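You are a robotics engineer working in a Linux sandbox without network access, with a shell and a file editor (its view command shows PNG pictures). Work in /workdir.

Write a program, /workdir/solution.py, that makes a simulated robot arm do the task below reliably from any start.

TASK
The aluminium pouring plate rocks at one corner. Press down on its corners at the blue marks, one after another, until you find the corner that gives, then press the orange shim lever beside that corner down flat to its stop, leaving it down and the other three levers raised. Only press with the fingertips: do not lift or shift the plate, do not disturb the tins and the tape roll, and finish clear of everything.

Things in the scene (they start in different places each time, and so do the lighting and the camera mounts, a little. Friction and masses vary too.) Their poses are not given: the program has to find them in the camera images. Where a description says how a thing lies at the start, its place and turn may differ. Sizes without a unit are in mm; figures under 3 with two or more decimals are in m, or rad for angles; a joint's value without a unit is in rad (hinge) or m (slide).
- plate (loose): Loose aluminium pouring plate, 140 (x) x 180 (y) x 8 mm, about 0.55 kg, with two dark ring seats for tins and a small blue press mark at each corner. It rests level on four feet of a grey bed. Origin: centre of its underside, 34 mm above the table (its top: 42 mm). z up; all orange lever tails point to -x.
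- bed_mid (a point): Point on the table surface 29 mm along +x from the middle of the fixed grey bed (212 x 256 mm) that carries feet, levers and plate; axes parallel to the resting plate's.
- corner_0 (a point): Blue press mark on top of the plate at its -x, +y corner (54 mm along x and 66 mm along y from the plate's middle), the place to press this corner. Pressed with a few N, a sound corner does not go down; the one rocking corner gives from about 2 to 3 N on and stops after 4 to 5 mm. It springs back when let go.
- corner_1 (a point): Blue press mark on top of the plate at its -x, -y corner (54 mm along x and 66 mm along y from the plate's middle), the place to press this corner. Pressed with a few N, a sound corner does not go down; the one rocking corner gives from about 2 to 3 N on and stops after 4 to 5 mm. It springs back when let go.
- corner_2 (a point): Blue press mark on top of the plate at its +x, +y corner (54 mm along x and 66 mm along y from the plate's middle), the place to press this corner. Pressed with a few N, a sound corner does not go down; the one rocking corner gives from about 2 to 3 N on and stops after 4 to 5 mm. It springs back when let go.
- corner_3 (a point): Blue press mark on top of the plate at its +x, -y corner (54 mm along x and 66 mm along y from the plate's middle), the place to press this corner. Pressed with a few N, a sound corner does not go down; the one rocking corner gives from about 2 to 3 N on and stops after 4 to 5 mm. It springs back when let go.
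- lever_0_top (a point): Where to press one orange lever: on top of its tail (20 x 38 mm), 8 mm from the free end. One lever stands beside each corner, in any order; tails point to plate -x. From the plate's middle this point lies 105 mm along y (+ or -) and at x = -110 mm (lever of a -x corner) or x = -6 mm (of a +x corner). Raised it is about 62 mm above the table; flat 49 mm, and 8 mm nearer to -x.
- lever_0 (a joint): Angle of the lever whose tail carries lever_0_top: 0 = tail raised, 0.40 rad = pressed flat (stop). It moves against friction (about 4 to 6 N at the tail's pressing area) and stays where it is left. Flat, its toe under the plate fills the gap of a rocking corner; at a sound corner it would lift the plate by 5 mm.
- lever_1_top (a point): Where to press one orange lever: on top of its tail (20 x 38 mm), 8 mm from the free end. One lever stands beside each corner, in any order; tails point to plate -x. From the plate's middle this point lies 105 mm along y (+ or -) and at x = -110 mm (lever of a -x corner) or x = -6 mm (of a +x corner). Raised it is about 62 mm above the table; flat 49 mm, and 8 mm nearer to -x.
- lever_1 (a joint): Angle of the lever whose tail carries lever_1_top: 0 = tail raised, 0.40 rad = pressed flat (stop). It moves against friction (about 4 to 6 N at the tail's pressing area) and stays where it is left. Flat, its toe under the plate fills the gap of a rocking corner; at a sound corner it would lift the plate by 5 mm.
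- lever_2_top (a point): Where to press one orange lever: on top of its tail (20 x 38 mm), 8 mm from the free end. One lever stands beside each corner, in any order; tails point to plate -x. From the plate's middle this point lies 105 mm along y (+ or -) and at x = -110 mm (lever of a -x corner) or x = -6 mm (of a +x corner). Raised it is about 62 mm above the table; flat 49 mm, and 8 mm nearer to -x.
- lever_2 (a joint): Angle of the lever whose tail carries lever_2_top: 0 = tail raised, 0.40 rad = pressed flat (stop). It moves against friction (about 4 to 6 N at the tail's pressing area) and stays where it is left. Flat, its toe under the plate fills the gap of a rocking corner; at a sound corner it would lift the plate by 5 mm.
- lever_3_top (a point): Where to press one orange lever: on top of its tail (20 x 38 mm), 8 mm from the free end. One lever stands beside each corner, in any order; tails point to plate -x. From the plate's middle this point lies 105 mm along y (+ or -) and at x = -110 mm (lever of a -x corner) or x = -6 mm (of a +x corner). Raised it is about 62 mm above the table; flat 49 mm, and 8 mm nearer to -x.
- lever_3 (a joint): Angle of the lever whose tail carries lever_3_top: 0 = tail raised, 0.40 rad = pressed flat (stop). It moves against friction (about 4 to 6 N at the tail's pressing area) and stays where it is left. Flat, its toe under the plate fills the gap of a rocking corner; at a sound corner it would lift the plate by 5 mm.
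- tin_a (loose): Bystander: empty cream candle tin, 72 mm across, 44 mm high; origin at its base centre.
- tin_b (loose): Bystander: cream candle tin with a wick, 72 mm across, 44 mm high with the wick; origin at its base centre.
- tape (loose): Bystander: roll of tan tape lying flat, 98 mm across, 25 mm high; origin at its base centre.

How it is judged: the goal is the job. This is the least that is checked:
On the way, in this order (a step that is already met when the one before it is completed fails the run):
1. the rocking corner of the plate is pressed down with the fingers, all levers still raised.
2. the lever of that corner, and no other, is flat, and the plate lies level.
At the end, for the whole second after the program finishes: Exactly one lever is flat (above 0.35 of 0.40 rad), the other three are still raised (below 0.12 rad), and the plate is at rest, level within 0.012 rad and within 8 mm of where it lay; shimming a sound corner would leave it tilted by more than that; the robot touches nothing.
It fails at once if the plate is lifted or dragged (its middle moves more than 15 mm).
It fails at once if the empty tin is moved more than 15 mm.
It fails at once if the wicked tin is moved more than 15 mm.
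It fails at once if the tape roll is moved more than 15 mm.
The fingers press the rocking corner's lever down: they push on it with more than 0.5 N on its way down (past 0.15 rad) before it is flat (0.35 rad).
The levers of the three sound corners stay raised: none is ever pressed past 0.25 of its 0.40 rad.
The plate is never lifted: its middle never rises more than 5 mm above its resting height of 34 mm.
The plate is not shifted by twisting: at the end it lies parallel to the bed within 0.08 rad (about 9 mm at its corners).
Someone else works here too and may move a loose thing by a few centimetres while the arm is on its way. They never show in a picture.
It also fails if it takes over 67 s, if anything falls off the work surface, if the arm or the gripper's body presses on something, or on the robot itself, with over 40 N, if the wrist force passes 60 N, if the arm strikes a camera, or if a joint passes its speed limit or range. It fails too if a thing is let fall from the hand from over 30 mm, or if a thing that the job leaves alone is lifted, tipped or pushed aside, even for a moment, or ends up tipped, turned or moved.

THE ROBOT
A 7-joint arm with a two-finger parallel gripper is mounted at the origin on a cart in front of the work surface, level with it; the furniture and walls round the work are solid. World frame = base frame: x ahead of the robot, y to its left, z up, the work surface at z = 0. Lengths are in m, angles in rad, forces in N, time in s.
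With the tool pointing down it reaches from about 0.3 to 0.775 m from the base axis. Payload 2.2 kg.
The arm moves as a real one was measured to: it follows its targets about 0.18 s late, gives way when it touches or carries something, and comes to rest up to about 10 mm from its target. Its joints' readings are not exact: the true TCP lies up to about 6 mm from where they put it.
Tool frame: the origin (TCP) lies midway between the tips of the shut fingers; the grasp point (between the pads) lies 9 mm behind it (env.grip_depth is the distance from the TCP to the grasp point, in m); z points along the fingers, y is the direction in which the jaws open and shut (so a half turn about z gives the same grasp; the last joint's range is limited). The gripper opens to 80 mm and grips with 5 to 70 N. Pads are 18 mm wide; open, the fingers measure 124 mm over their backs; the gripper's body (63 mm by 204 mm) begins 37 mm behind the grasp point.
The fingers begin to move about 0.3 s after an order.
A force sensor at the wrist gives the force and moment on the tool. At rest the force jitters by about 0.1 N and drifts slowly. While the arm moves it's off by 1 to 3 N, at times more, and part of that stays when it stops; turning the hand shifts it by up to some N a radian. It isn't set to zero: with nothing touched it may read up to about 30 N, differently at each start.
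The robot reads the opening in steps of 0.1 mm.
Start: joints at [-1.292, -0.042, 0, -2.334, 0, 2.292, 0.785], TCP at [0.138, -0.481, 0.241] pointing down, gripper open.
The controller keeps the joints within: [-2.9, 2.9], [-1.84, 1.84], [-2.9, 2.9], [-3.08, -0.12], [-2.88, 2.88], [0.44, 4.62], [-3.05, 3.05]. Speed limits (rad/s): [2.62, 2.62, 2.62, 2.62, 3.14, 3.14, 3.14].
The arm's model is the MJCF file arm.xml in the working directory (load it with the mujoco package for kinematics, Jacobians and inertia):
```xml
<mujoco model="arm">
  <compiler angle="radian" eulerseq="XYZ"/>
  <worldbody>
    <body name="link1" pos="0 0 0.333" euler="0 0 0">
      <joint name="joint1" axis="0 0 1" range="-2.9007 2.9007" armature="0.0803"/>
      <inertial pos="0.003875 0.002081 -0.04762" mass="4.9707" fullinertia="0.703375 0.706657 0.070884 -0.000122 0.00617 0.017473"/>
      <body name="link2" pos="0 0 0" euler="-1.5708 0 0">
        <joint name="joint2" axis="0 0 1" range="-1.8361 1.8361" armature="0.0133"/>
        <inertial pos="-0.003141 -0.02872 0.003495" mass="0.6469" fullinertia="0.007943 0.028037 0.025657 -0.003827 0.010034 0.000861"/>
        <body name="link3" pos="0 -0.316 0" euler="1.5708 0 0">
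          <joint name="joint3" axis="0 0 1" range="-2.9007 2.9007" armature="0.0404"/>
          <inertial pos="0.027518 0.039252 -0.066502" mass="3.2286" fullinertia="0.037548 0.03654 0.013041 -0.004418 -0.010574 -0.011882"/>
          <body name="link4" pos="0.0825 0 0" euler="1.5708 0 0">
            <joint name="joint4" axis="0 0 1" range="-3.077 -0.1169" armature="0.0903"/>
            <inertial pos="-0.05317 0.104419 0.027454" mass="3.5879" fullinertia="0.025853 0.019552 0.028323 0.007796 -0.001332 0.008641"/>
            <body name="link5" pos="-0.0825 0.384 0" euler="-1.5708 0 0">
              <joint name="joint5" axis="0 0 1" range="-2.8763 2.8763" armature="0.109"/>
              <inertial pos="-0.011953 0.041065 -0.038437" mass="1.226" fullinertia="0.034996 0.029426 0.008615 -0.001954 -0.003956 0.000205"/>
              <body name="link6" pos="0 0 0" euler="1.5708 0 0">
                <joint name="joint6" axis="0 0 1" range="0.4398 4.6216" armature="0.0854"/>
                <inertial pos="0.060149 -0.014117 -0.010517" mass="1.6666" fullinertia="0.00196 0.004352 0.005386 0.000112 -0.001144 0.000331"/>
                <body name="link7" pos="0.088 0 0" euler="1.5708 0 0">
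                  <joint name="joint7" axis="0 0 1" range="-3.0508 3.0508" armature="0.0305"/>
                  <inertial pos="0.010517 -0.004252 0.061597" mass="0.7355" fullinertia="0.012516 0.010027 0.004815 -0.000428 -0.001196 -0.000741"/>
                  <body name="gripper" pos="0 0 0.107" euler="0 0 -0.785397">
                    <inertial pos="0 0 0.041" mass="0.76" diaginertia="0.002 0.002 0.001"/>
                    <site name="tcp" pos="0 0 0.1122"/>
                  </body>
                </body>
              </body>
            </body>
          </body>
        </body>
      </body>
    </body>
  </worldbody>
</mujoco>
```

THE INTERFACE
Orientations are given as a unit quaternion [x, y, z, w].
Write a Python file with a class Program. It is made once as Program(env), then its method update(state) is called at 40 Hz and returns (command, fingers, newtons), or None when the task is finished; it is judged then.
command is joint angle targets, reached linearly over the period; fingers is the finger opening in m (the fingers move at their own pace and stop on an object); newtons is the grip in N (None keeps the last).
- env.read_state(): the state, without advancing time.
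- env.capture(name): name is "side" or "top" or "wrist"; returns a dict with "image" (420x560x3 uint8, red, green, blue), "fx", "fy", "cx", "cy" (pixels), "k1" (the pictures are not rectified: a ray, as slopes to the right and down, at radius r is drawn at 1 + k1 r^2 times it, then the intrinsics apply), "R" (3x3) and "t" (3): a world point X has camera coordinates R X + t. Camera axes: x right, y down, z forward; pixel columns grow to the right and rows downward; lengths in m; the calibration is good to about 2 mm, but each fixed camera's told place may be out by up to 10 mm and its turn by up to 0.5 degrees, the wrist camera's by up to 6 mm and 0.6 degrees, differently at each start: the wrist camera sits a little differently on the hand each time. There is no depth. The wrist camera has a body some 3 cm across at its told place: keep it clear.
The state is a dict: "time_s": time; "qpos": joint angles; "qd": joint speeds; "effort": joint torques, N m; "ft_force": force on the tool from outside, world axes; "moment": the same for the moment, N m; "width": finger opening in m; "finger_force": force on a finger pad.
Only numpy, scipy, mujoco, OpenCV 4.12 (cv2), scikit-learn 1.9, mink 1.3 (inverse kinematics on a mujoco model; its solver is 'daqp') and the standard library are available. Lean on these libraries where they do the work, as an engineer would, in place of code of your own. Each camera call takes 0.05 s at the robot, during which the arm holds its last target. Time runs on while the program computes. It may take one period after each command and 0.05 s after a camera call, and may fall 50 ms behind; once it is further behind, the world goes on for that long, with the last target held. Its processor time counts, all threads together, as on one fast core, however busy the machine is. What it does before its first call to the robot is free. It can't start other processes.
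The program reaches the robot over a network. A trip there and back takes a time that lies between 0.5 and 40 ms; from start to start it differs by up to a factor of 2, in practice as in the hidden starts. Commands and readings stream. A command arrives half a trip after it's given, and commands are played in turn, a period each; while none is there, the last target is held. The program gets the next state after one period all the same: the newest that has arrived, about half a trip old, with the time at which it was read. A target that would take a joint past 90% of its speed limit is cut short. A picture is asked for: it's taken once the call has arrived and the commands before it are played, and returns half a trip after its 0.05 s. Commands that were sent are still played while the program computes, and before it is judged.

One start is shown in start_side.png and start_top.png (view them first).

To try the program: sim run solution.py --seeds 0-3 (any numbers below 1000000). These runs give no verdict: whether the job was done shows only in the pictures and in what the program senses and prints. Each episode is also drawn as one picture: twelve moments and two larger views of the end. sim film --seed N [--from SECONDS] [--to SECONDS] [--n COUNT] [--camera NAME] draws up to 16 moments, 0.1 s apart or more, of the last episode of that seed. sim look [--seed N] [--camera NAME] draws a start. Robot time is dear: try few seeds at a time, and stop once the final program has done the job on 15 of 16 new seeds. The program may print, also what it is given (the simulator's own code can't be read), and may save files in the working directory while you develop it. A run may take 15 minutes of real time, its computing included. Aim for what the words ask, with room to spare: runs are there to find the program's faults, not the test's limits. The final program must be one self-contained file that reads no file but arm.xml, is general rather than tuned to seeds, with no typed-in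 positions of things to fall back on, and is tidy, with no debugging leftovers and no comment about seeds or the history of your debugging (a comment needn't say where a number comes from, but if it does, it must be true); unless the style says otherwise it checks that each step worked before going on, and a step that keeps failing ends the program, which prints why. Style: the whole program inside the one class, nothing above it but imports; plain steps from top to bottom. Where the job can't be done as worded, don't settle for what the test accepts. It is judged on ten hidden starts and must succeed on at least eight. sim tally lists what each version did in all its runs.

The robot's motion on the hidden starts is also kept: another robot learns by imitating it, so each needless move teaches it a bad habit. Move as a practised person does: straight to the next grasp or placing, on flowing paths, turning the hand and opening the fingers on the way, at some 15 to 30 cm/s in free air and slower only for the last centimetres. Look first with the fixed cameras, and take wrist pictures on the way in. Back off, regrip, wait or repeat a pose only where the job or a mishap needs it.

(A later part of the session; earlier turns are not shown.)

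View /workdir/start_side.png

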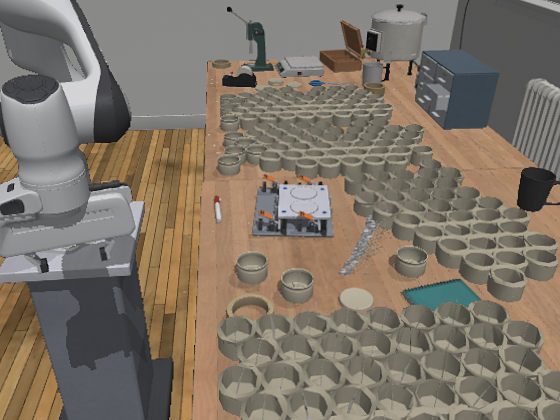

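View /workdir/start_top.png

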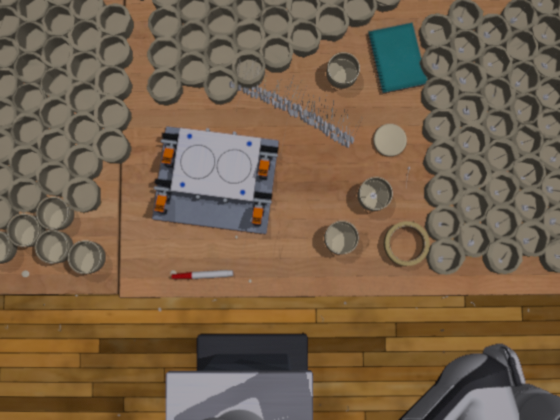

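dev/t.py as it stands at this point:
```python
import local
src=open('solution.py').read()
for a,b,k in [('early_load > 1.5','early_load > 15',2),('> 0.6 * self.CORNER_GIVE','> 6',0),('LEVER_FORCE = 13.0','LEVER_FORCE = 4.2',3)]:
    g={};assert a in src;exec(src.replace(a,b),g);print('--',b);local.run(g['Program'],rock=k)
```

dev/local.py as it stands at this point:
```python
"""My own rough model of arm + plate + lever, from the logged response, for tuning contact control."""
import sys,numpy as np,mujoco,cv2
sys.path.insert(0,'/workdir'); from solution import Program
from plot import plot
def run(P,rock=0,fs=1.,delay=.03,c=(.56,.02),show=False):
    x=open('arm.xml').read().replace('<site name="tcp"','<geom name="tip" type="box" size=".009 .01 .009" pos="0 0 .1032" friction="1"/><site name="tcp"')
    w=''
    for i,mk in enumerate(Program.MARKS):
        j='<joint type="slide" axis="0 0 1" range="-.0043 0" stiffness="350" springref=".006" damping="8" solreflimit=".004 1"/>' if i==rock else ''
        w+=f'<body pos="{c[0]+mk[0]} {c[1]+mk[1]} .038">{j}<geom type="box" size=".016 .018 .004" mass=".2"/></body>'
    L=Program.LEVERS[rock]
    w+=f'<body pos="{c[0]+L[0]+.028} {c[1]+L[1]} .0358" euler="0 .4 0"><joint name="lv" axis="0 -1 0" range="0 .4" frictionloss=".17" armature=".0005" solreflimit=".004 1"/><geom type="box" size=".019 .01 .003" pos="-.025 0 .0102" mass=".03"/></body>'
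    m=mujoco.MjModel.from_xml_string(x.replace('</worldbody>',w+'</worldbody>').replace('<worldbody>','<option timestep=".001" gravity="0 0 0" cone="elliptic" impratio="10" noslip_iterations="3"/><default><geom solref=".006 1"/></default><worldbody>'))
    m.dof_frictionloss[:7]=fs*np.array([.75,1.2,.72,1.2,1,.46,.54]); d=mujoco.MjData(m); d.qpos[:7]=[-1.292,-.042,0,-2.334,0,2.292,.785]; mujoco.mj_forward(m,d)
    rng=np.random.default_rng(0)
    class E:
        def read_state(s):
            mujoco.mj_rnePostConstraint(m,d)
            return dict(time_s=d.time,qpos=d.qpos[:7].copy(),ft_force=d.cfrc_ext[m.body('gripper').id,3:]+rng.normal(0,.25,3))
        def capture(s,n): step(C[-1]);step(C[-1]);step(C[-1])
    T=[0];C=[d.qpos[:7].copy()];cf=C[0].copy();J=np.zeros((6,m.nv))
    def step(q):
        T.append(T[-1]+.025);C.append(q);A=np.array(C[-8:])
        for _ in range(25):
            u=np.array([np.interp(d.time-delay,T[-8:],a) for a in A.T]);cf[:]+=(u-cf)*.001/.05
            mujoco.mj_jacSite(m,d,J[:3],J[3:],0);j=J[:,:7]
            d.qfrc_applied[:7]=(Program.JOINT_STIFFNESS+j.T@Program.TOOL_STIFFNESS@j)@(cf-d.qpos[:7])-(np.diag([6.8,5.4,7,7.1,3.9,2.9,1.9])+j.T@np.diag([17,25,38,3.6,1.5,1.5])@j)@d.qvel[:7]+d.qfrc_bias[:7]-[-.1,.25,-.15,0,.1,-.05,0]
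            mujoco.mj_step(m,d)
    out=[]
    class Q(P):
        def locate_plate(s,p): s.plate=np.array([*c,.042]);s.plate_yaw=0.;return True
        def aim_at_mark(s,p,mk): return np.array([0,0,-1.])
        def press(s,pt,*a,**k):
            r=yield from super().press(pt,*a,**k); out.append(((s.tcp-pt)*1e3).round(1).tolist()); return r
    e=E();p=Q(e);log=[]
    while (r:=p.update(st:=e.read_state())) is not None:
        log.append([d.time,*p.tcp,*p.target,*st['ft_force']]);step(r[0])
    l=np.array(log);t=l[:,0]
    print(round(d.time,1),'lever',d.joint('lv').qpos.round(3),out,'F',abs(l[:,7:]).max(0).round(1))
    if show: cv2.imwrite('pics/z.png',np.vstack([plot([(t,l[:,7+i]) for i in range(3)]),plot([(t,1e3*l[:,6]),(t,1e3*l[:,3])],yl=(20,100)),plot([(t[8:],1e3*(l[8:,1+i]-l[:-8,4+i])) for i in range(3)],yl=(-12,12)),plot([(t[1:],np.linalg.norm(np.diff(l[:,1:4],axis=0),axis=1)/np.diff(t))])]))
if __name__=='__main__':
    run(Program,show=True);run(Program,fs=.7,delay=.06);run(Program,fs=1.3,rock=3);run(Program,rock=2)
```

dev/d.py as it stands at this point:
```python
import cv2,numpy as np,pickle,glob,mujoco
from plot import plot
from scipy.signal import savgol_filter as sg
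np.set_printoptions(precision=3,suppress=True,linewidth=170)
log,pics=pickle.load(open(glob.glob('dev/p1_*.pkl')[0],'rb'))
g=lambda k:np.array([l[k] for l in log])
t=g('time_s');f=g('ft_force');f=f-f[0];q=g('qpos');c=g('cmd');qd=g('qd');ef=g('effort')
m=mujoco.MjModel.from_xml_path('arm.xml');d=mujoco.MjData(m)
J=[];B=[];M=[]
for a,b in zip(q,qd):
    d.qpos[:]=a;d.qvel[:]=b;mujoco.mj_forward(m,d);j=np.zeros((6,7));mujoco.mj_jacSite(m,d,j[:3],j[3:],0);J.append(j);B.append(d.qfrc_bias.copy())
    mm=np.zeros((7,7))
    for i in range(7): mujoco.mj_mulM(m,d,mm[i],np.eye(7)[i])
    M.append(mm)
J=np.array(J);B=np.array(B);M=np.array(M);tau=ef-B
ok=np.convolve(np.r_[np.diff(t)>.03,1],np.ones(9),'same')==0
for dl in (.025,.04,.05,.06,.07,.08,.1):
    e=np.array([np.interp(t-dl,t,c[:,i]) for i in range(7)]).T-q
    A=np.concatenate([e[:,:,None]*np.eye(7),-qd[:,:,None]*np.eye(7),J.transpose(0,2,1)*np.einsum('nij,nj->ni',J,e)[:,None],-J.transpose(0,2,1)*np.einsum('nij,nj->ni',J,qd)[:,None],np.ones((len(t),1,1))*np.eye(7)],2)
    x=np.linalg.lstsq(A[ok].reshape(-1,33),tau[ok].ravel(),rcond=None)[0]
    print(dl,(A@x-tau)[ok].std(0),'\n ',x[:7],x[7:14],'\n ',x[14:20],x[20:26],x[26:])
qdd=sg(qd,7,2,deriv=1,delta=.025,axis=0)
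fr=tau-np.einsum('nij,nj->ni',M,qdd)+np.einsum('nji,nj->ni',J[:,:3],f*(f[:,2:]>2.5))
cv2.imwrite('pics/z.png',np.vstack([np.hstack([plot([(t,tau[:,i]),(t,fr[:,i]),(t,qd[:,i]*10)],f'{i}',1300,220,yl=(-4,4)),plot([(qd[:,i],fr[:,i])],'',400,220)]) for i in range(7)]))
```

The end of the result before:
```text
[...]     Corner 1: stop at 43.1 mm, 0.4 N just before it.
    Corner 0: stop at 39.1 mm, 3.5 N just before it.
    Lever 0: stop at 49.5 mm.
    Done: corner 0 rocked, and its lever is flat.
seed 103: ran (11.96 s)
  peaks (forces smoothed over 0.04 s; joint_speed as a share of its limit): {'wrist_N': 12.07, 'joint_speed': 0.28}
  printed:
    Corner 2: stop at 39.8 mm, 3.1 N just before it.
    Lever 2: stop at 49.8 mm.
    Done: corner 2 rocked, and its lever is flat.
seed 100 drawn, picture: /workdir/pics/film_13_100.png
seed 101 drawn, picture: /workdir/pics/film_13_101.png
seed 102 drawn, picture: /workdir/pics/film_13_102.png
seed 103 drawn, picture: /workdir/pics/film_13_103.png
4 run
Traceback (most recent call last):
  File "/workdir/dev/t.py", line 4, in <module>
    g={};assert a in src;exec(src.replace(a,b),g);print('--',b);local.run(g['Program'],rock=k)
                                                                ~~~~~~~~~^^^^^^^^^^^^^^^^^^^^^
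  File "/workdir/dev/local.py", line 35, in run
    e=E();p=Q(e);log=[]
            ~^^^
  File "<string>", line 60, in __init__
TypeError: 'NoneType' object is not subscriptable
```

```bash
cd /workdir; sed -i 's/def capture(s,n): step(C\[-1\]);step(C\[-1\]);step(C\[-1\])/&;return dict(R=np.eye(3),t=np.zeros(3))/' dev/local.py; python dev/t.py; sim film --seed 101 --from 9.5 --to 17.2 --n 12 --camera wrist; sim film --seed 101 --from 17 --to 17.2 --n 1 --camera side; ls -t pics | head -3
```

View /workdir/pics/film_13_101.png

```text
-- early_load > 15
Corner 2: stop at 37.6 mm, 2.7 N just before it.
Corner 3: stop at 42.0 mm, 0.0 N just before it.
Lever 2: stop at 49.1 mm.
Done: corner 2 rocked, and its lever is flat.
12.9 lever [0.4] [[-0.2, 0.2, -4.2], [-1.3, 0.9, 4.4], [1.8, -3.9, 0.2]] F [ 6.9  5.2 12.4]
-- > 6
Corner 2: stop at 42.0 mm, -0.1 N just before it.
Corner 3: stop at 42.0 mm, -0.0 N just before it.
Corner 1: stop at 42.0 mm, 0.3 N just before it.
Corner 0: stop at 37.6 mm, 3.1 N just before it.
Corner 2: stop at 42.0 mm, 0.2 N just before it.
Corner 3: stop at 42.0 mm, 0.2 N just before it.
Corner 1: stop at 42.0 mm, 0.1 N just before it.
Corner 0: stop at 37.6 mm, 2.9 N just before it.
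Stopped: no corner gives.
24.3 lever [0.] [[-0.2, 0.2, 0.0], [-0.2, 2.1, -0.0], [-1.0, 1.1, 0.0], [0.2, -0.5, -4.3], [-0.2, 1.1, 0.0], [-0.2, 2.1, -0.0], [-1.0, 1.1, 0.0], [0.2, -0.5, -4.3]] F [18.4  3.5 45.2]
-- LEVER_FORCE = 4.2
Corner 2: stop at 42.0 mm, -0.1 N just before it.
Corner 3: stop at 37.6 mm, 3.2 N just before it.
Lever 3: stop at 49.1 mm.
Done: corner 3 rocked, and its lever is flat.
15.2 lever [0.4] [[-0.2, 0.2, 0.0], [-0.2, 2.1, -4.3], [-0.1, -0.8, 0.2]] F [ 8.   1.2 12.2]
picture: /workdir/pics/part_0_101.png
picture: /workdir/pics/part_1_101.png
part_1_101.png
part_0_101.png
film_13_103.png
```

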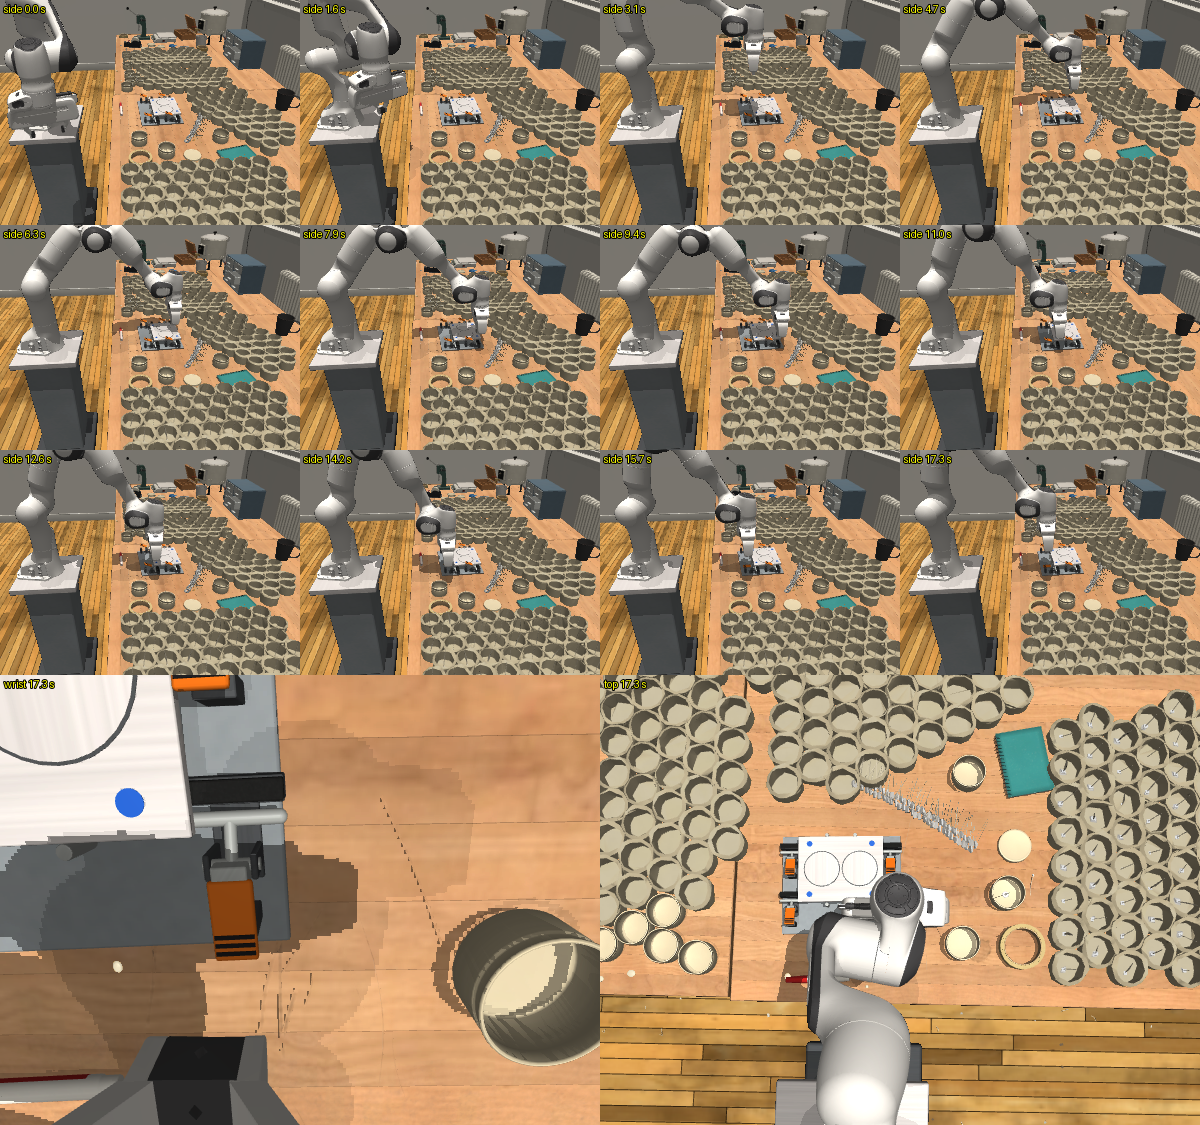

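View /workdir/pics/part_0_101.png

```bash
cd /workdir; cat > dev/end.py <<'E'
import cv2,numpy as np,sys,subprocess,re
T=[]
for a in sys.argv[1:]:
    s,t=a.split(':');o=subprocess.run(f'sim film --seed {s} --from {float(t)-.2} --to {t} --n 1 --camera side',shell=True,capture_output=True,text=True).stdout
    im=cv2.imread(re.search(r'/\S+png',o)[0]);print(im.shape)
    w=np.flatnonzero(im.std(axis=(0,2))>3).max()+1;im=cv2.resize(im[:,:w],(560,420),interpolation=cv2.INTER_CUBIC)
    z=cv2.resize(im[150:260,225:375],None,fx=4,fy=4,interpolation=cv2.INTER_CUBIC);cv2.putText(z,s,(5,25),0,.8,(0,255,255),2);T.append(z)
cv2.imwrite('pics/z.png',np.vstack([np.hstack(T[i:i+2]) for i in range(0,len(T),2)]))
E
python dev/end.py 100:19 101:17.2 102:18.8 103:11.9
```

View /workdir/pics/z.png

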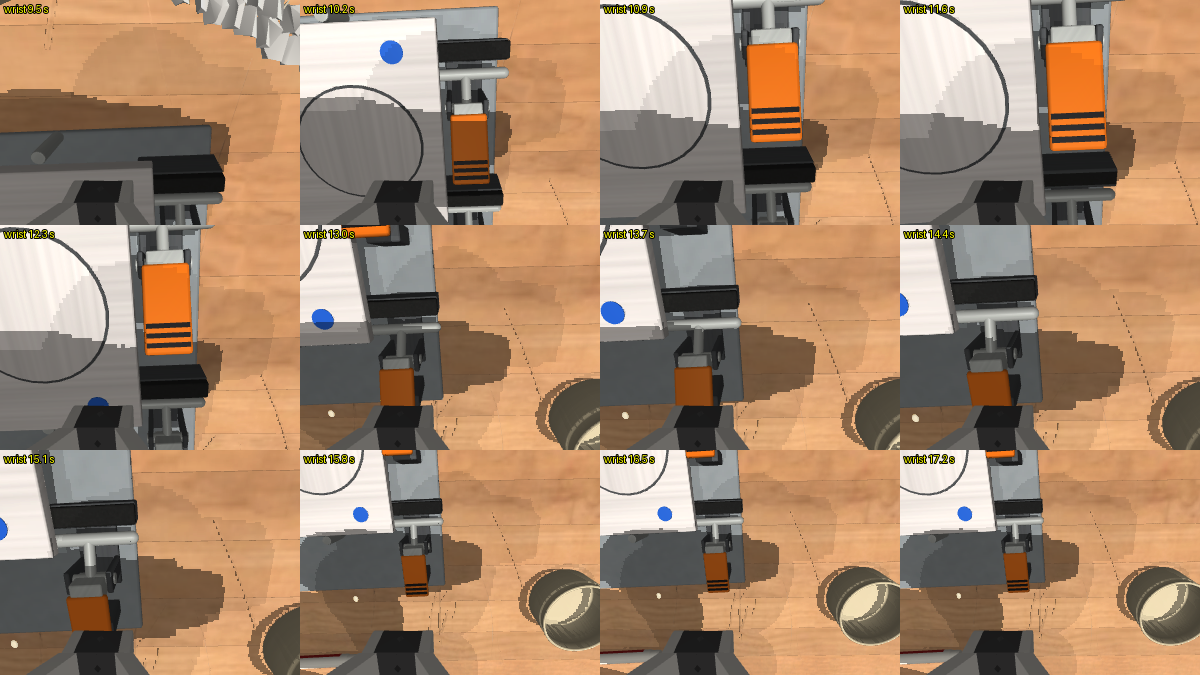

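```text
(450, 1200, 3)
(450, 1200, 3)
(450, 1200, 3)
(450, 1200, 3)
```

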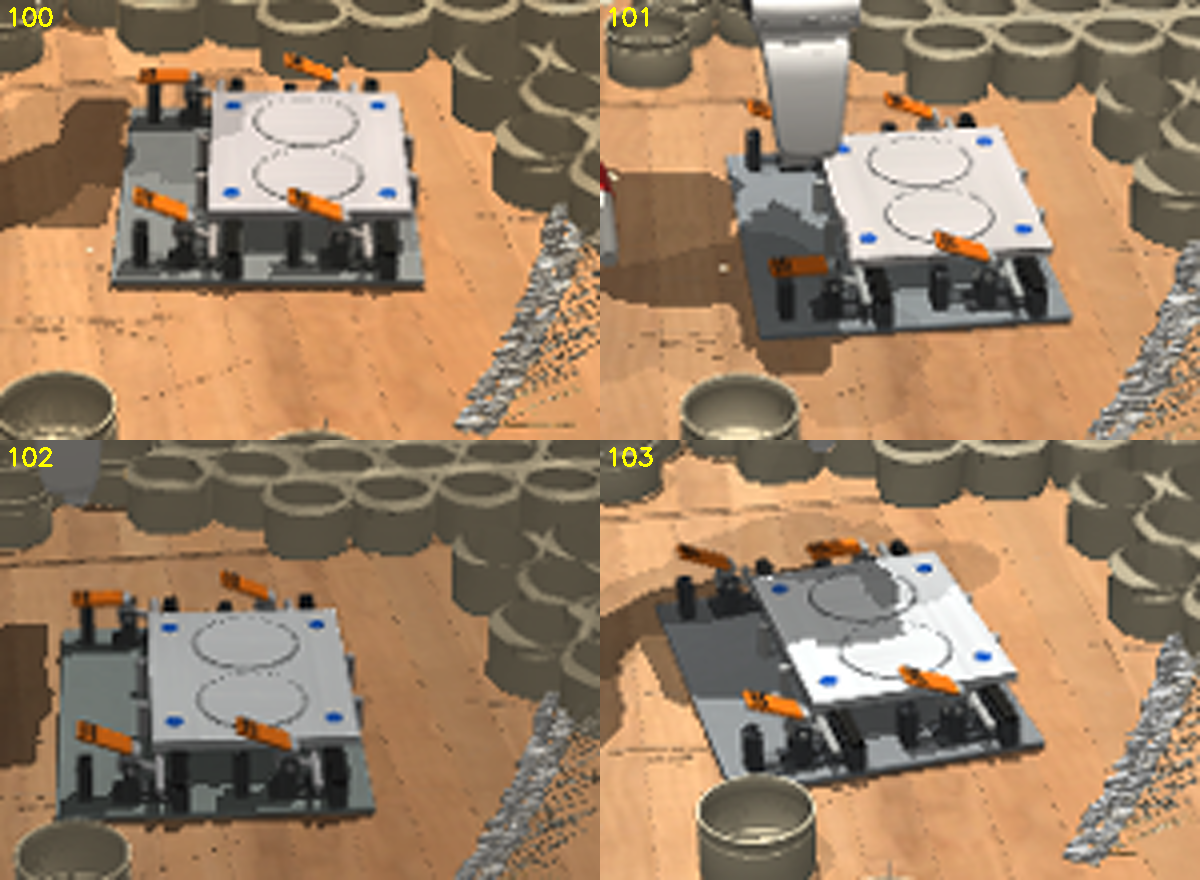

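```bash
cd /workdir; sim tally; sim run solution.py --seeds 104-109 | tee dev/r1.txt; python dev/end.py $(sed -nE 's/^seed ([0-9]+): ran \(([0-9.]+) s.*/\1:\2/p' dev/r1.txt) >/dev/null
```

View /workdir/pics/z.png

```text
version 1, dev/p0.py: 1 runs, on seeds 1; peak wrist force 0 N, highest fall 0 mm, largest shift of a thing to be left alone 0 mm
version 2, dev/p1.py: 1 runs, on seeds 1; peak wrist force 14 N, highest fall 0 mm, largest shift of a thing to be left alone 0 mm
version 3, dev/logged.py: 3 runs, on seeds 1-3; peak wrist force 14 N, highest fall 0 mm, largest shift of a thing to be left alone 0 mm
version 4, dev/logged.py: 4 runs, on seeds 4-7; peak wrist force 12 N, highest fall 0 mm, largest shift of a thing to be left alone 0 mm
version 5, solution.py as it stands: 4 runs, on seeds 100-103; peak wrist force 13 N, highest fall 0 mm, largest shift of a thing to be left alone 0 mm
seed 104: ran (12.37 s)
  peaks (forces smoothed over 0.04 s; joint_speed as a share of its limit): {'wrist_N': 12.49, 'joint_speed': 0.28}
  printed:
    Corner 2: stop at 39.9 mm, 3.1 N just before it.
    Lever 2: stop at 49.9 mm.
    Done: corner 2 rocked, and its lever is flat.
seed 105: ran (17.02 s)
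  peaks (forces smoothed over 0.04 s; joint_speed as a share of its limit): {'wrist_N': 13.52, 'joint_speed': 0.28}
  printed:
    Corner 2: stop at 43.7 mm, 0.4 N just before it.
    Corner 3: stop at 43.7 mm, 0.7 N just before it.
    Corner 1: stop at 39.1 mm, 3.7 N just before it.
    Lever 1: stop at 49.6 mm.
    Done: corner 1 rocked, and its lever is flat.
seed 106: ran (18.69 s)
  peaks (forces smoothed over 0.04 s; joint_speed as a share of its limit): {'wrist_N': 13.13, 'joint_speed': 0.27}
  printed:
    Corner 2: stop at 43.6 mm, 0.2 N just before it.
    Corner 3: stop at 43.6 mm, 0.2 N just before it.
    Corner 1: stop at 43.2 mm, 0.1 N just before it.
    Corner 0: stop at 39.0 mm, 3.5 N just before it.
    Lever 0: stop at 49.4 mm.
    Done: corner 0 rocked, and its lever is flat.
seed 107: ran (15.05 s)
  peaks (forces smoothed over 0.04 s; joint_speed as a share of its limit): {'wrist_N': 12.86, 'joint_speed': 0.27}
  printed:
    Corner 2: stop at 43.4 mm, 0.1 N just before it.
    Corner 3: stop at 39.0 mm, 2.9 N just before it.
    Lever 3: stop at 50.2 mm.
    Done: corner 3 rocked, and its lever is flat.
seed 108: ran (11.92 s)
  peaks (forces smoothed over 0.04 s; joint_speed as a share of its limit): {'wrist_N': 12.91, 'joint_speed': 0.27}
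  printed:
    Corner 2: stop at 39.8 mm, 3.0 N just before it.
    Lever 2: stop at 49.8 mm.
    Done: corner 2 rocked, and its lever is flat.
seed 109: ran (16.74 s)
  peaks (forces smoothed over 0.04 s; joint_speed as a share of its limit): {'wrist_N': 13.12, 'joint_speed': 0.27}
  printed:
    Corner 2: stop at 43.7 mm, -0.3 N just before it.
    Corner 3: stop at 43.6 mm, 0.3 N just before it.
    Corner 1: stop at 39.1 mm, 3.0 N just before it.
    Lever 1: stop at 49.6 mm.
    Done: corner 1 rocked, and its lever is flat.
seed 104 drawn, picture: /workdir/pics/film_19_104.png
seed 105 drawn, picture: /workdir/pics/film_19_105.png
seed 106 drawn, picture: /workdir/pics/film_19_106.png
seed 107 drawn, picture: /workdir/pics/film_19_107.png
seed 108 drawn, picture: /workdir/pics/film_19_108.png
seed 109 drawn, picture: /workdir/pics/film_19_109.png
6 run
```

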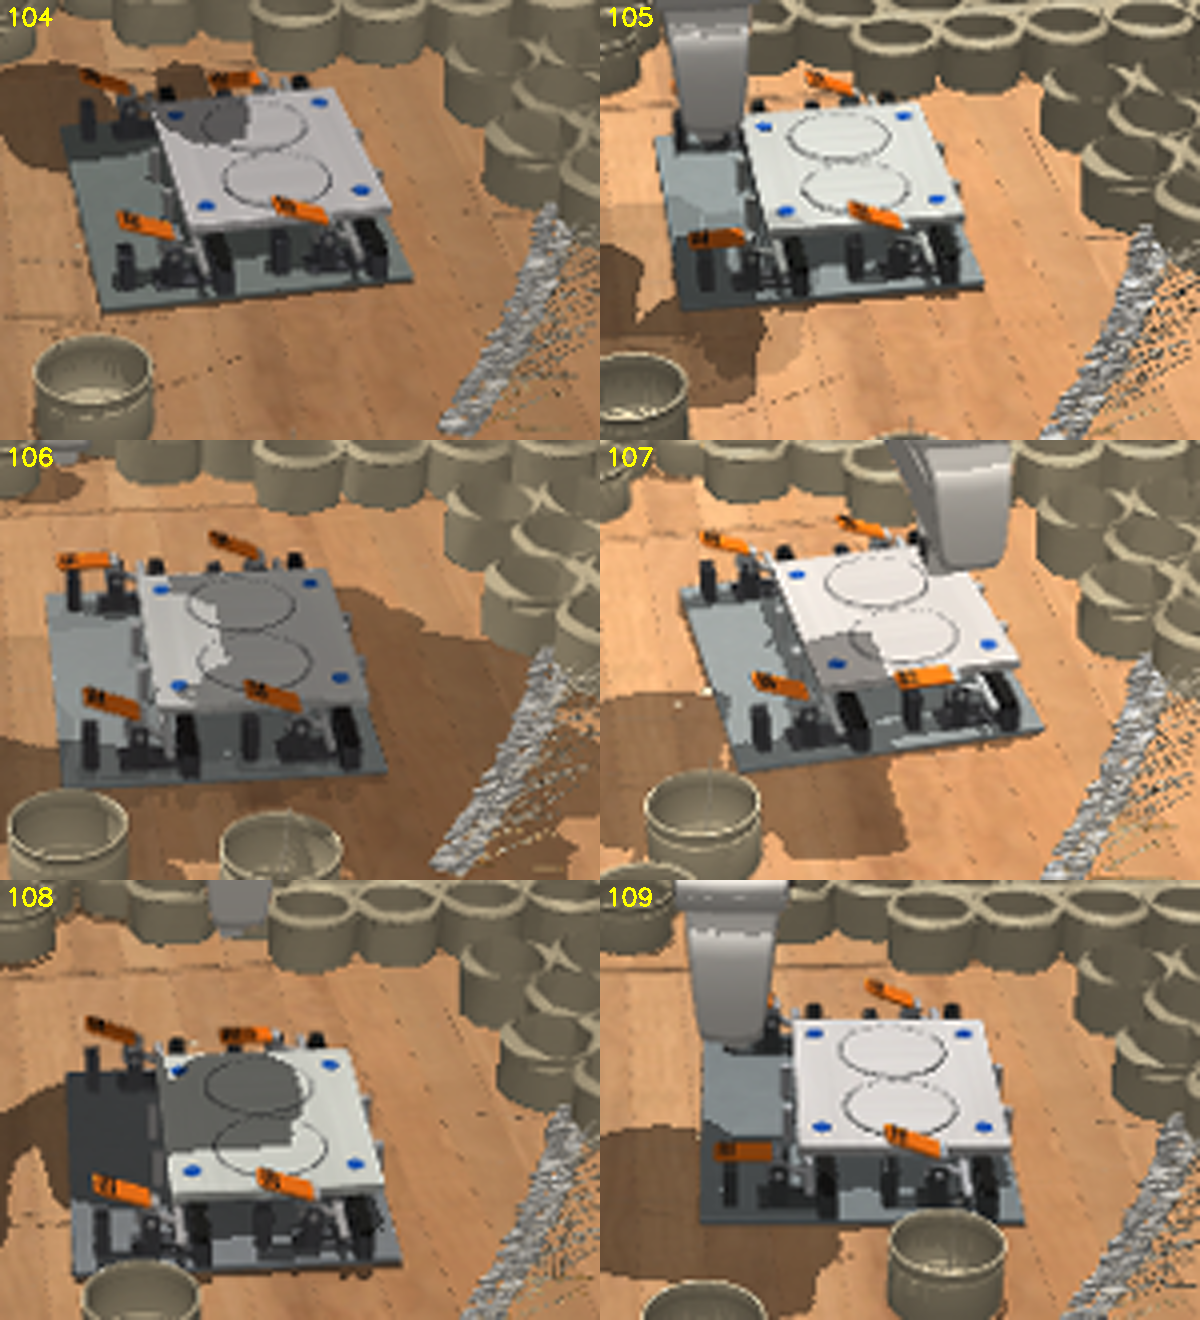

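```bash
cd /workdir; sim run solution.py --seeds 110-115 | tee dev/r2.txt; python dev/end.py $(sed -nE 's/^seed ([0-9]+): ran \(([0-9.]+) s.*/\1:\2/p' dev/r2.txt) >/dev/null; sim tally; cat solution.py
```

View /workdir/pics/z.png

```text
seed 110: ran (19.0 s)
  peaks (forces smoothed over 0.04 s; joint_speed as a share of its limit): {'wrist_N': 12.74, 'joint_speed': 0.28}
  printed:
    Corner 2: stop at 43.7 mm, -0.2 N just before it.
    Corner 3: stop at 43.6 mm, -0.0 N just before it.
    Corner 1: stop at 43.2 mm, 0.4 N just before it.
    Corner 0: stop at 39.1 mm, 3.2 N just before it.
    Lever 0: stop at 49.5 mm.
    Done: corner 0 rocked, and its lever is flat.
seed 111: ran (14.18 s)
  peaks (forces smoothed over 0.04 s; joint_speed as a share of its limit): {'wrist_N': 12.34, 'joint_speed': 0.27}
  printed:
    Corner 2: stop at 43.6 mm, 0.3 N just before it.
    Corner 3: stop at 39.3 mm, 3.0 N just before it.
    Lever 3: stop at 49.9 mm.
    Done: corner 3 rocked, and its lever is flat.
seed 112: ran (12.44 s)
  peaks (forces smoothed over 0.04 s; joint_speed as a share of its limit): {'wrist_N': 11.16, 'joint_speed': 0.27}
  printed:
    Corner 2: stop at 40.1 mm, 3.0 N just before it.
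    Lever 2: stop at 50.2 mm.
    Done: corner 2 rocked, and its lever is flat.
seed 113: ran (19.39 s)
  peaks (forces smoothed over 0.04 s; joint_speed as a share of its limit): {'wrist_N': 14.67, 'joint_speed': 0.28}
  printed:
    Corner 2: stop at 43.6 mm, 0.5 N just before it.
    Corner 3: stop at 43.6 mm, 0.3 N just before it.
    Corner 1: stop at 43.2 mm, 0.1 N just before it.
    Corner 0: stop at 39.5 mm, 3.5 N just before it.
    Lever 0: stop at 49.5 mm.
    Done: corner 0 rocked, and its lever is flat.
seed 114: ran (16.51 s)
  peaks (forces smoothed over 0.04 s; joint_speed as a share of its limit): {'wrist_N': 13.6, 'joint_speed': 0.28}
  printed:
    Corner 2: stop at 43.5 mm, 0.1 N just before it.
    Corner 3: stop at 43.5 mm, 0.3 N just before it.
    Corner 1: stop at 38.9 mm, 3.7 N just before it.
    Lever 1: stop at 49.5 mm.
    Done: corner 1 rocked, and its lever is flat.
seed 115: ran (12.16 s)
  peaks (forces smoothed over 0.04 s; joint_speed as a share of its limit): {'wrist_N': 12.35, 'joint_speed': 0.29}
  printed:
    Corner 2: stop at 39.4 mm, 3.3 N just before it.
    Lever 2: stop at 49.8 mm.
    Done: corner 2 rocked, and its lever is flat.
seed 110 drawn, picture: /workdir/pics/film_25_110.png
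seed 111 drawn, picture: /workdir/pics/film_25_111.png
seed 112 drawn, picture: /workdir/pics/film_25_112.png
seed 113 drawn, picture: /workdir/pics/film_25_113.png
seed 114 drawn, picture: /workdir/pics/film_25_114.png
seed 115 drawn, picture: /workdir/pics/film_25_115.png
6 run
version 1, dev/p0.py: 1 runs, on seeds 1; peak wrist force 0 N, highest fall 0 mm, largest shift of a thing to be left alone 0 mm
version 2, dev/p1.py: 1 runs, on seeds 1; peak wrist force 14 N, highest fall 0 mm, largest shift of a thing to be left alone 0 mm
version 3, dev/logged.py: 3 runs, on seeds 1-3; peak wrist force 14 N, highest fall 0 mm, largest shift of a thing to be left alone 0 mm
version 4, dev/logged.py: 4 runs, on seeds 4-7; peak wrist force 12 N, highest fall 0 mm, largest shift of a thing to be left alone 0 mm
version 5, solution.py as it stands: 16 runs, on seeds 100-115; peak wrist force 15 N, highest fall 0 mm, largest shift of a thing to be left alone 0 mm
import itertools

import cv2
import mink
import mujoco
import numpy as np
from scipy.interpolate import BPoly
from scipy.spatial.transform import Rotation


class Program:
    """Feel for the plate's rocking corner with the shut fingertips, then press its lever flat."""

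    # Plate frame: origin in the middle of the plate's top. Lever i belongs to mark i.
    PLATE_TOP = 0.042
    MARKS = np.array([[-0.054, 0.066, 0], [-0.054, -0.066, 0],
                      [0.054, 0.066, 0], [0.054, -0.066, 0]])
    LEVERS = np.array([[-0.110, 0.105, 0.020], [-0.110, -0.105, 0.020],
                       [-0.006, 0.105, 0.020], [-0.006, -0.105, 0.020]])
    LEVER_STROKE = np.array([-0.008, 0, -0.013])
    CORNER_GIVE = 0.0043
    ROUND = [0, 2, 3, 1]  # the corners in order round the plate

    # Tool frame: the edge of the shut black pads' tapered tip that faces the wrist camera.
    PAD_EDGE = np.array([0.0045, 0, 0])
    PAD_EDGE_LENGTH = 0.019

    # The arm is modelled as springs that pull it to its targets against joint friction.
    JOINT_STIFFNESS = np.diag([45, 32, 49, 32, 35, 29, 13])
    TOOL_STIFFNESS = np.diag([230, 290, 390, 5, 4, 9])
    JOINT_FRICTION = np.array([0.6, 1.05, 0.6, 1.05, 0.85, 0.4, 0.45])

    PERIOD = 0.025
    UP = np.array([0.0, 0.0, 1.0])
    PRESS_SPEED = 0.02
    CORNER_FORCE = 7.0
    LEVER_FORCE = 13.0

    def __init__(self, env):
        self.env = env
        self.model = mujoco.MjModel.from_xml_path("arm.xml")
        self.planned = mink.Configuration(self.model)
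        self.measured = mink.Configuration(self.model)
        self.tool_task = mink.FrameTask("tcp", "site", position_cost=1.0, orientation_cost=0.3)
        self.elbow_task = mink.PostureTask(self.model, cost=[0, 0, 0.1, 0, 0, 0, 0])

        state = env.read_state()
        self.sense(state)
        self.planned.update(state["qpos"])
        self.elbow_task.set_target(state["qpos"])
        self.target = self.tcp.copy()
        self.target_yaw = np.arctan2(self.tool_axes[1, 0], self.tool_axes[0, 0])
        self.velocity = np.zeros(3)
        self.friction = np.zeros(7)
        self.plate = None
        self.plate_yaw = None

        wrist = env.capture("wrist")
        pad_edge = self.tcp + self.tool_axes @ self.PAD_EDGE
        self.pad_edge_in_camera = wrist["R"] @ pad_edge + wrist["t"]
        self.steps = self.job()

    def update(self, state):
        self.sense(state)
        return next(self.steps, None)

    # The job

    def job(self):
        try:
            self.find_plate_from_above()
            corners = self.corners_in_turn()
            yield from self.fly_over_plate()
            sight = yield from self.come_down_to(corners[0])
            rocking = yield from self.find_rocking_corner(corners, sight)
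            yield from self.flatten_lever(rocking)
            print(f"Done: corner {rocking} rocked, and its lever is flat.")
        except RuntimeError as reason:
            print(f"Stopped: {reason}.")
        yield from self.withdraw()

    def find_plate_from_above(self):
        for _ in range(3):
            if self.locate_plate(self.env.capture("top")):
                return
        raise RuntimeError("the top camera does not show the plate's four marks")

    def corners_in_turn(self):
        """Go round from the far corner: on the way there the wrist camera sees the whole plate."""
        distances = np.linalg.norm(self.on_plate(self.MARKS[self.ROUND]) - self.tcp, axis=1)
        return np.roll(self.ROUND, -distances.argmax()).tolist()

    def fly_over_plate(self):
        """Sweep in, turning the hand and shutting the fingers, and locate the plate in passing."""
        yaw = np.arctan(np.tan(self.plate_yaw))
        viewpoint = self.plate + Rotation.from_euler("z", yaw).apply([0.025, 0, 0.16])
        heading = (viewpoint - self.target) * [1, 1, 0]
        distance = np.linalg.norm(heading)
        heading /= distance
        yield from self.glide(viewpoint + 0.015 * heading, distance / 0.195,
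                              0.15 * heading - 0.09 * self.UP, yaw)
        if self.locate_plate(self.env.capture("wrist")):
            return
        for height in (0.03, 0.09):
            yield from self.glide(viewpoint + height * self.UP, 1.0)
            if self.locate_plate(self.env.capture("wrist")):
                return
        raise RuntimeError("the wrist camera does not show the plate's four marks")

    def come_down_to(self, corner):
        """Curve down to a mark, aiming once more from close by; returns that line of sight."""
        mark = self.MARKS[corner]
        yield from self.glide(self.on_plate(mark) + 0.05 * self.UP, 0.8, -0.10 * self.UP)
        sight = self.aim_at_mark(self.env.capture("wrist"), mark)
        yield from self.glide(self.on_plate(mark) + 0.016 * self.UP, 0.5,
                              -self.PRESS_SPEED * self.UP)
        return sight

    def find_rocking_corner(self, corners, sight):
        """Press the corners in turn, twice round at most, until one is known to give."""
        stops = {}
        for corner in corners * 2:
            if stops:
                yield from self.glide(self.on_plate(self.MARKS[corner]) + 0.009 * self.UP, 1.05,
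                                      -self.PRESS_SPEED * self.UP, arch=0.022)
            heights, loads = yield from self.press(self.on_plate(self.MARKS[corner]), self.UP,
                                                   self.CORNER_FORCE, overrun=0.016)
            if heights is None:
                raise RuntimeError(f"the fingers met no firm stop at corner {corner}")

            # A giving corner already bears on the fingers in the last millimetres before its stop.
            above = heights - heights[-1]
            early_load = (np.median(loads[np.argsort(abs(above - 0.002))[:5]])
                          - np.median(loads[np.argsort(abs(above - 0.008))[:10]]))
            print(f"Corner {corner}: stop at {1000 * heights[-1]:.1f} mm, "
                  f"{early_load:.1f} N just before it.")
            if not stops:
                gave = early_load > 1.5
                self.settle_plate_height(heights[-1] + gave * self.CORNER_GIVE, sight)
                if gave:
                    return corner
            stops[corner] = heights[-1]

            # It also stops lower than any other corner.
            lowest, *others = sorted(stops, key=stops.get)
            if others and stops[others[0]] - stops[lowest] > 0.6 * self.CORNER_GIVE:
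                self.settle_plate_height(stops[lowest] + self.CORNER_GIVE, sight)
                return lowest
        raise RuntimeError("no corner gives")

    def flatten_lever(self, corner):
        """Follow the lever's tail down, and check that it stops at the height of a flat one."""
        flat = self.on_plate(self.LEVERS[corner] + self.LEVER_STROKE)
        slant = self.on_plate(self.LEVERS[corner]) - flat
        slant /= slant[2]
        for force in (self.LEVER_FORCE, 1.5 * self.LEVER_FORCE):
            yield from self.glide(flat + 0.021 * slant, 0.85, -self.PRESS_SPEED * slant, arch=0.02)
            heights, _ = yield from self.press(flat, slant, force, overrun=0.005)
            if heights is not None and -0.0035 < heights[-1] - flat[2] < 0.001:
                print(f"Lever {corner}: stop at {1000 * heights[-1]:.1f} mm.")
                return
        raise RuntimeError(f"lever {corner} does not stop at the height of a flat lever")

    def withdraw(self):
        rise = self.PLATE_TOP + 0.09 - self.target[2]
        if rise > 0:
            yield from self.glide(self.target + rise * self.UP, 0.7)
            for _ in range(8):
                yield self.command()

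    # Seeing

    def locate_plate(self, picture):
        """Fit the plate's pose to its four blue marks; False if they are not all in view."""
        eye, rays = self.rays(picture, self.blue_spots(picture))
        if len(rays) < 4:
            return False
        points = eye + rays * (self.PLATE_TOP - eye[2]) / rays[:, 2:]

        # With points as complex numbers, one factor holds both the turn and the scale of a fit.
        marks = self.MARKS @ [1, 1j, 0]
        choices = np.array(list(itertools.permutations(points, 4)))
        middles = choices.mean(axis=1)
        spokes = (choices - middles[:, None]) @ [1, 1j, 0]
        factors = spokes @ marks.conj() / np.sum(abs(marks) ** 2)
        misfits = abs(spokes - factors[:, None] * marks).max(axis=1)
        fits = np.flatnonzero((misfits < 0.004) & (abs(abs(factors) - 1) < 0.12))
        if not len(fits):
            return False

        # The marks fit either way round: the levers, or the turn known so far, tell which.
        yaws = np.angle(factors)
        if self.plate is None:
            best = max(fits, key=lambda i: self.lever_colour(picture, middles[i], yaws[i]))
        else:
            best = max(fits, key=lambda i: np.cos(yaws[i] - self.plate_yaw))
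        self.plate, self.plate_yaw = middles[best], yaws[best]
        return True

    def aim_at_mark(self, picture, mark):
        """Correct the plate's place from one mark and the fingertips; returns the line of sight."""
        eye, rays = self.rays(picture, self.blue_spots(picture))
        eye = eye + self.camera_error(picture)
        expected = self.on_plate(mark)
        shifts = eye + rays * (expected[2] - eye[2]) / rays[:, 2:] - expected
        near = [shift for shift in shifts if np.linalg.norm(shift) < 0.04]
        if near:
            self.plate = self.plate + min(near, key=np.linalg.norm)
        return self.on_plate(mark) - eye

    def camera_error(self, picture):
        """How far the wrist camera is from its told place, judged by the pads; zero if unclear."""
        edge = picture["R"].T @ (self.pad_edge_in_camera - picture["t"])
        column, row = self.project(picture, edge[None])[0].astype(int)
        depth = self.pad_edge_in_camera[2]
        length = picture["fx"] * self.PAD_EDGE_LENGTH / depth

        # The pads are the wide dark patch that rises from the bottom of the picture.
        left, top = max(column - 90, 0), max(row - 50, 0)
        window = cv2.medianBlur(picture["image"][top:row + 70, left:column + 90].max(axis=2), 3)
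        dark = (window < np.percentile(window, 5) + 25).astype(np.uint8)
        dark = cv2.morphologyEx(dark, cv2.MORPH_OPEN, np.ones((1, 2 * int(0.35 * length) + 1)))
        clear_rows = np.flatnonzero(~dark.any(axis=1))
        if not len(clear_rows) or clear_rows[-1] + 10 >= len(dark):
            return np.zeros(3)
        columns = np.flatnonzero(dark[clear_rows[-1] + 3])
        eye, rays = self.rays(picture, [[left + columns.mean(), top + clear_rows[-1] + 0.5]])
        error = edge - (eye + depth * rays[0])
        plausible = abs(len(columns) / length - 1) < 0.2 and np.linalg.norm(error) < 0.012
        return error if plausible else np.zeros(3)

    def settle_plate_height(self, height, sight):
        """Slide the plate's place along the line of sight to the height found by touch."""
        self.plate = self.plate + sight * (height - self.plate[2]) / sight[2]

    def on_plate(self, points):
        return self.plate + Rotation.from_euler("z", self.plate_yaw).apply(points)

    def lever_colour(self, picture, middle, yaw):
        """Colour saturation where the orange tails would be if the plate lay as given."""
        tails = middle + Rotation.from_euler("z", yaw).apply(self.LEVERS + [0.014, 0, -0.006])
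        saturation = cv2.cvtColor(picture["image"], cv2.COLOR_RGB2HSV)[..., 1]
        return sum(cv2.getRectSubPix(saturation, (3, 3), tuple(pixel)).mean()
                   for pixel in self.project(picture, tails))

    @staticmethod
    def blue_spots(picture):
        hsv = cv2.cvtColor(picture["image"], cv2.COLOR_RGB2HSV)
        blue = cv2.inRange(hsv, (100, 80, 45), (125, 255, 255))
        _, _, stats, centres = cv2.connectedComponentsWithStats(blue)
        areas = stats[1:, cv2.CC_STAT_AREA]
        largest = np.argsort(-areas)[:7]
        return centres[1:][largest[areas[largest] >= 5]]

    @staticmethod
    def lens(picture):
        matrix = [[picture["fx"], 0, picture["cx"]], [0, picture["fy"], picture["cy"]], [0, 0, 1]]
        return np.array(matrix), np.array([picture["k1"], 0, 0, 0])

    def project(self, picture, points):
        turn = cv2.Rodrigues(picture["R"])[0]
        return cv2.projectPoints(points, turn, picture["t"], *self.lens(picture))[0][:, 0]

    def rays(self, picture, pixels):
        """The camera's place and the world directions through the pixels."""
        eye = -picture["R"].T @ picture["t"]
        if not len(pixels):
            return eye, np.empty((0, 3))
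        slopes = cv2.undistortPoints(np.array(pixels, float)[:, None], *self.lens(picture))[:, 0]
        return eye, np.c_[slopes, np.ones(len(slopes))] @ picture["R"]

    # Moving

    def glide(self, goal, seconds, end_velocity=(0, 0, 0), yaw=None, arch=0.0):
        """Move on a smooth curve that carries on from the present velocity."""
        lead_out = self.velocity * seconds / 5
        lead_in = np.array(end_velocity) * seconds / 5
        points = [self.target, self.target + lead_out, self.target + 2 * lead_out + arch * self.UP,
                  goal - 2 * lead_in + arch * self.UP, goal - lead_in, goal]
        yaws = np.repeat([self.target_yaw, self.target_yaw if yaw is None else yaw], 3)
        curve = BPoly(np.c_[points, yaws][:, None], [0, 1])
        for pose in curve(np.linspace(0, 1, round(seconds / self.PERIOD) + 1)[1:]):
            self.target, self.target_yaw = pose[:3], pose[3]
            yield self.command()
        self.velocity = np.array(end_velocity)

    def press(self, point, slant, force, overrun):
        """Go down the line through a point until the fingertips stand still under the force.

        Returns the heights and loads on the way, or None twice if nothing firm was met.
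        """
        heights, forces = [], []
        record = None, None
        for _ in range(round(6.0 / self.PERIOD)):
            heights.append(self.tcp[2])
            forces.append(self.force)
            if len(forces) <= 12:
                unloaded = np.median(forces, axis=0)
            load = np.mean(forces[-2:], axis=0) - unloaded
            loads = np.array(forces)[:, 2] - unloaded[2]
            if loads[-6:].min() > 0.8 * force and np.ptp(heights[-6:]) < 0.0003:
                record = np.array(heights), loads
                break
            if self.tcp[2] < point[2] - overrun:
                break

            # Ease off near the full force; steer onto the line when free, yield sideways in touch.
            speed = self.PRESS_SPEED * np.clip(2.5 * (1 - load[2] / force), -1, 1)
            if load[2] < 1.5:
                off_line = point + slant * (self.tcp[2] - point[2]) - self.tcp
                step = -speed * slant + 2.0 * off_line
            else:
                sinking = (heights[-1] - heights[-2]) / self.PERIOD
                step = -speed * self.UP + (sinking * slant + 0.004 * load) * [1, 1, 0]
            self.target = self.target + step * self.PERIOD
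            yield self.command()

        # Let go straight upwards, so that the next move drags nothing along.
        yield from self.glide(self.tcp + 0.003 * self.UP, 0.25, 0.05 * self.UP)
        return record

    def command(self):
        """Joint targets for the tool's target, led by enough to overcome the joints' friction."""
        before = self.planned.q
        turn = mink.SO3.from_rpy_radians(np.pi, 0.0, self.target_yaw)
        self.tool_task.set_target(mink.SE3.from_rotation_and_translation(turn, self.target))
        for _ in range(2):
            rates = mink.solve_ik(self.planned, [self.tool_task, self.elbow_task], self.PERIOD,
                                  "daqp", damping=1e-8)
            self.planned.integrate_inplace(rates, self.PERIOD)

        rates = (self.planned.q - before) / self.PERIOD
        self.friction += 0.4 * (self.JOINT_FRICTION * np.tanh(rates / 0.01) - self.friction)
        jacobian = np.zeros((6, 7))
        mujoco.mj_jacSite(self.model, self.planned.data, jacobian[:3], jacobian[3:],
                          self.model.site("tcp").id)
        stiffness = self.JOINT_STIFFNESS + jacobian.T @ self.TOOL_STIFFNESS @ jacobian
        return self.planned.q + np.linalg.solve(stiffness, self.friction), 0.0, 20.0

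    def sense(self, state):
        self.measured.update(state["qpos"])
        tool = self.measured.get_transform_frame_to_world("tcp", "site")
        self.tcp = tool.translation().copy()
        self.tool_axes = tool.rotation().as_matrix()
        self.force = np.array(state["ft_force"])
```

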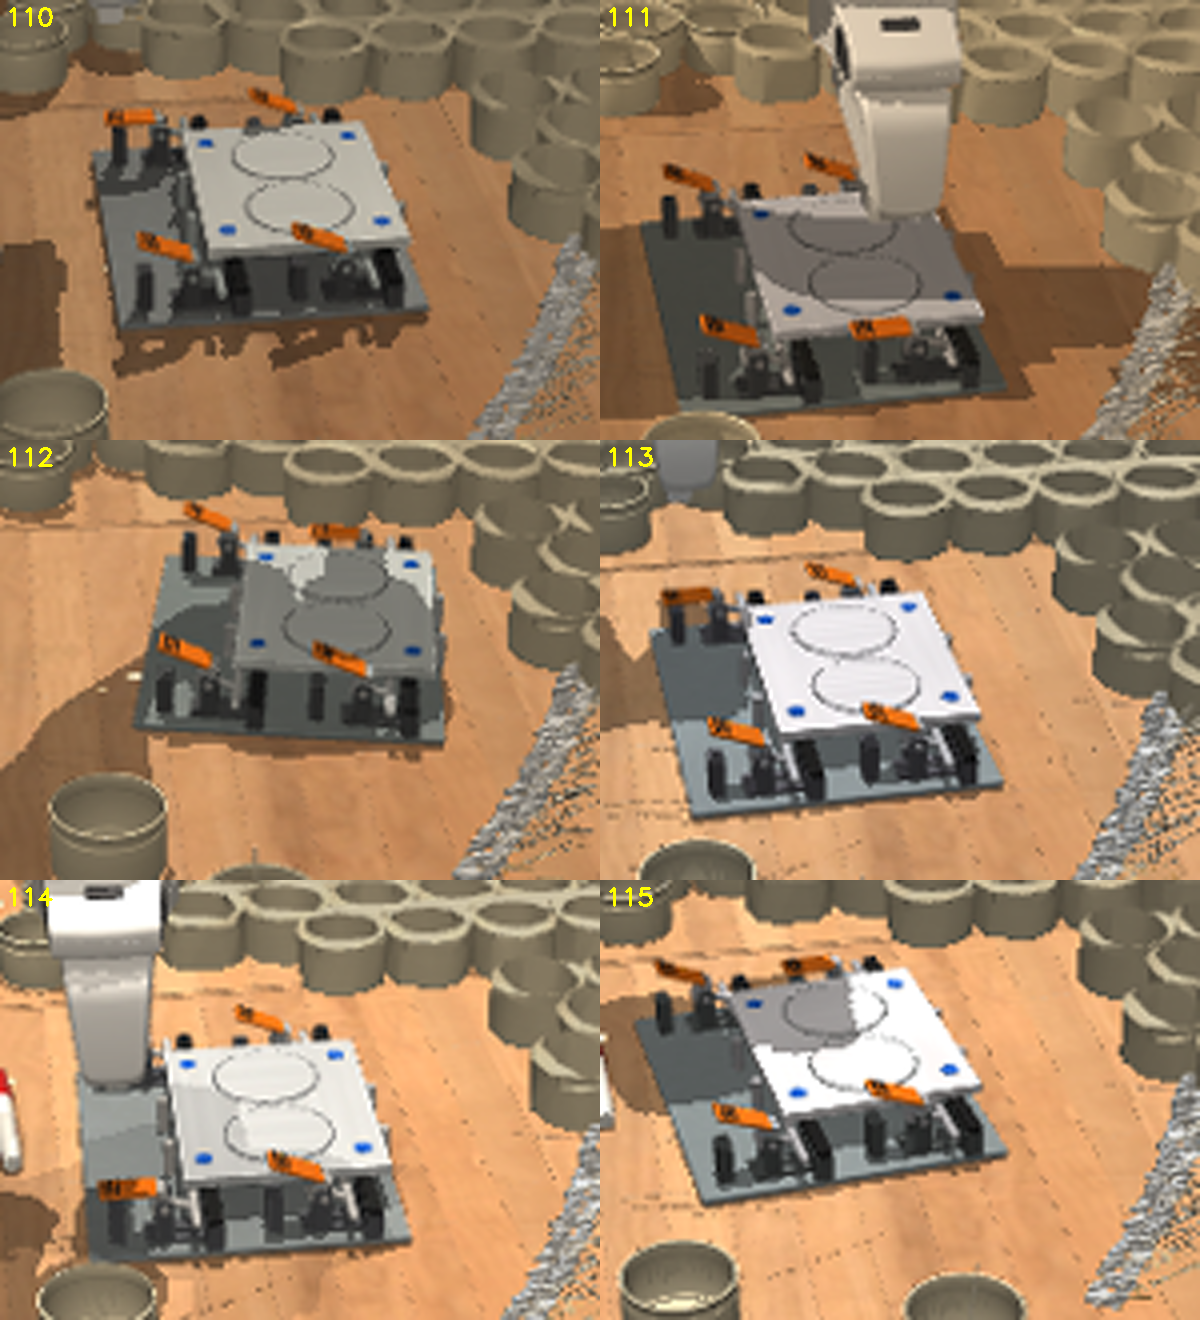

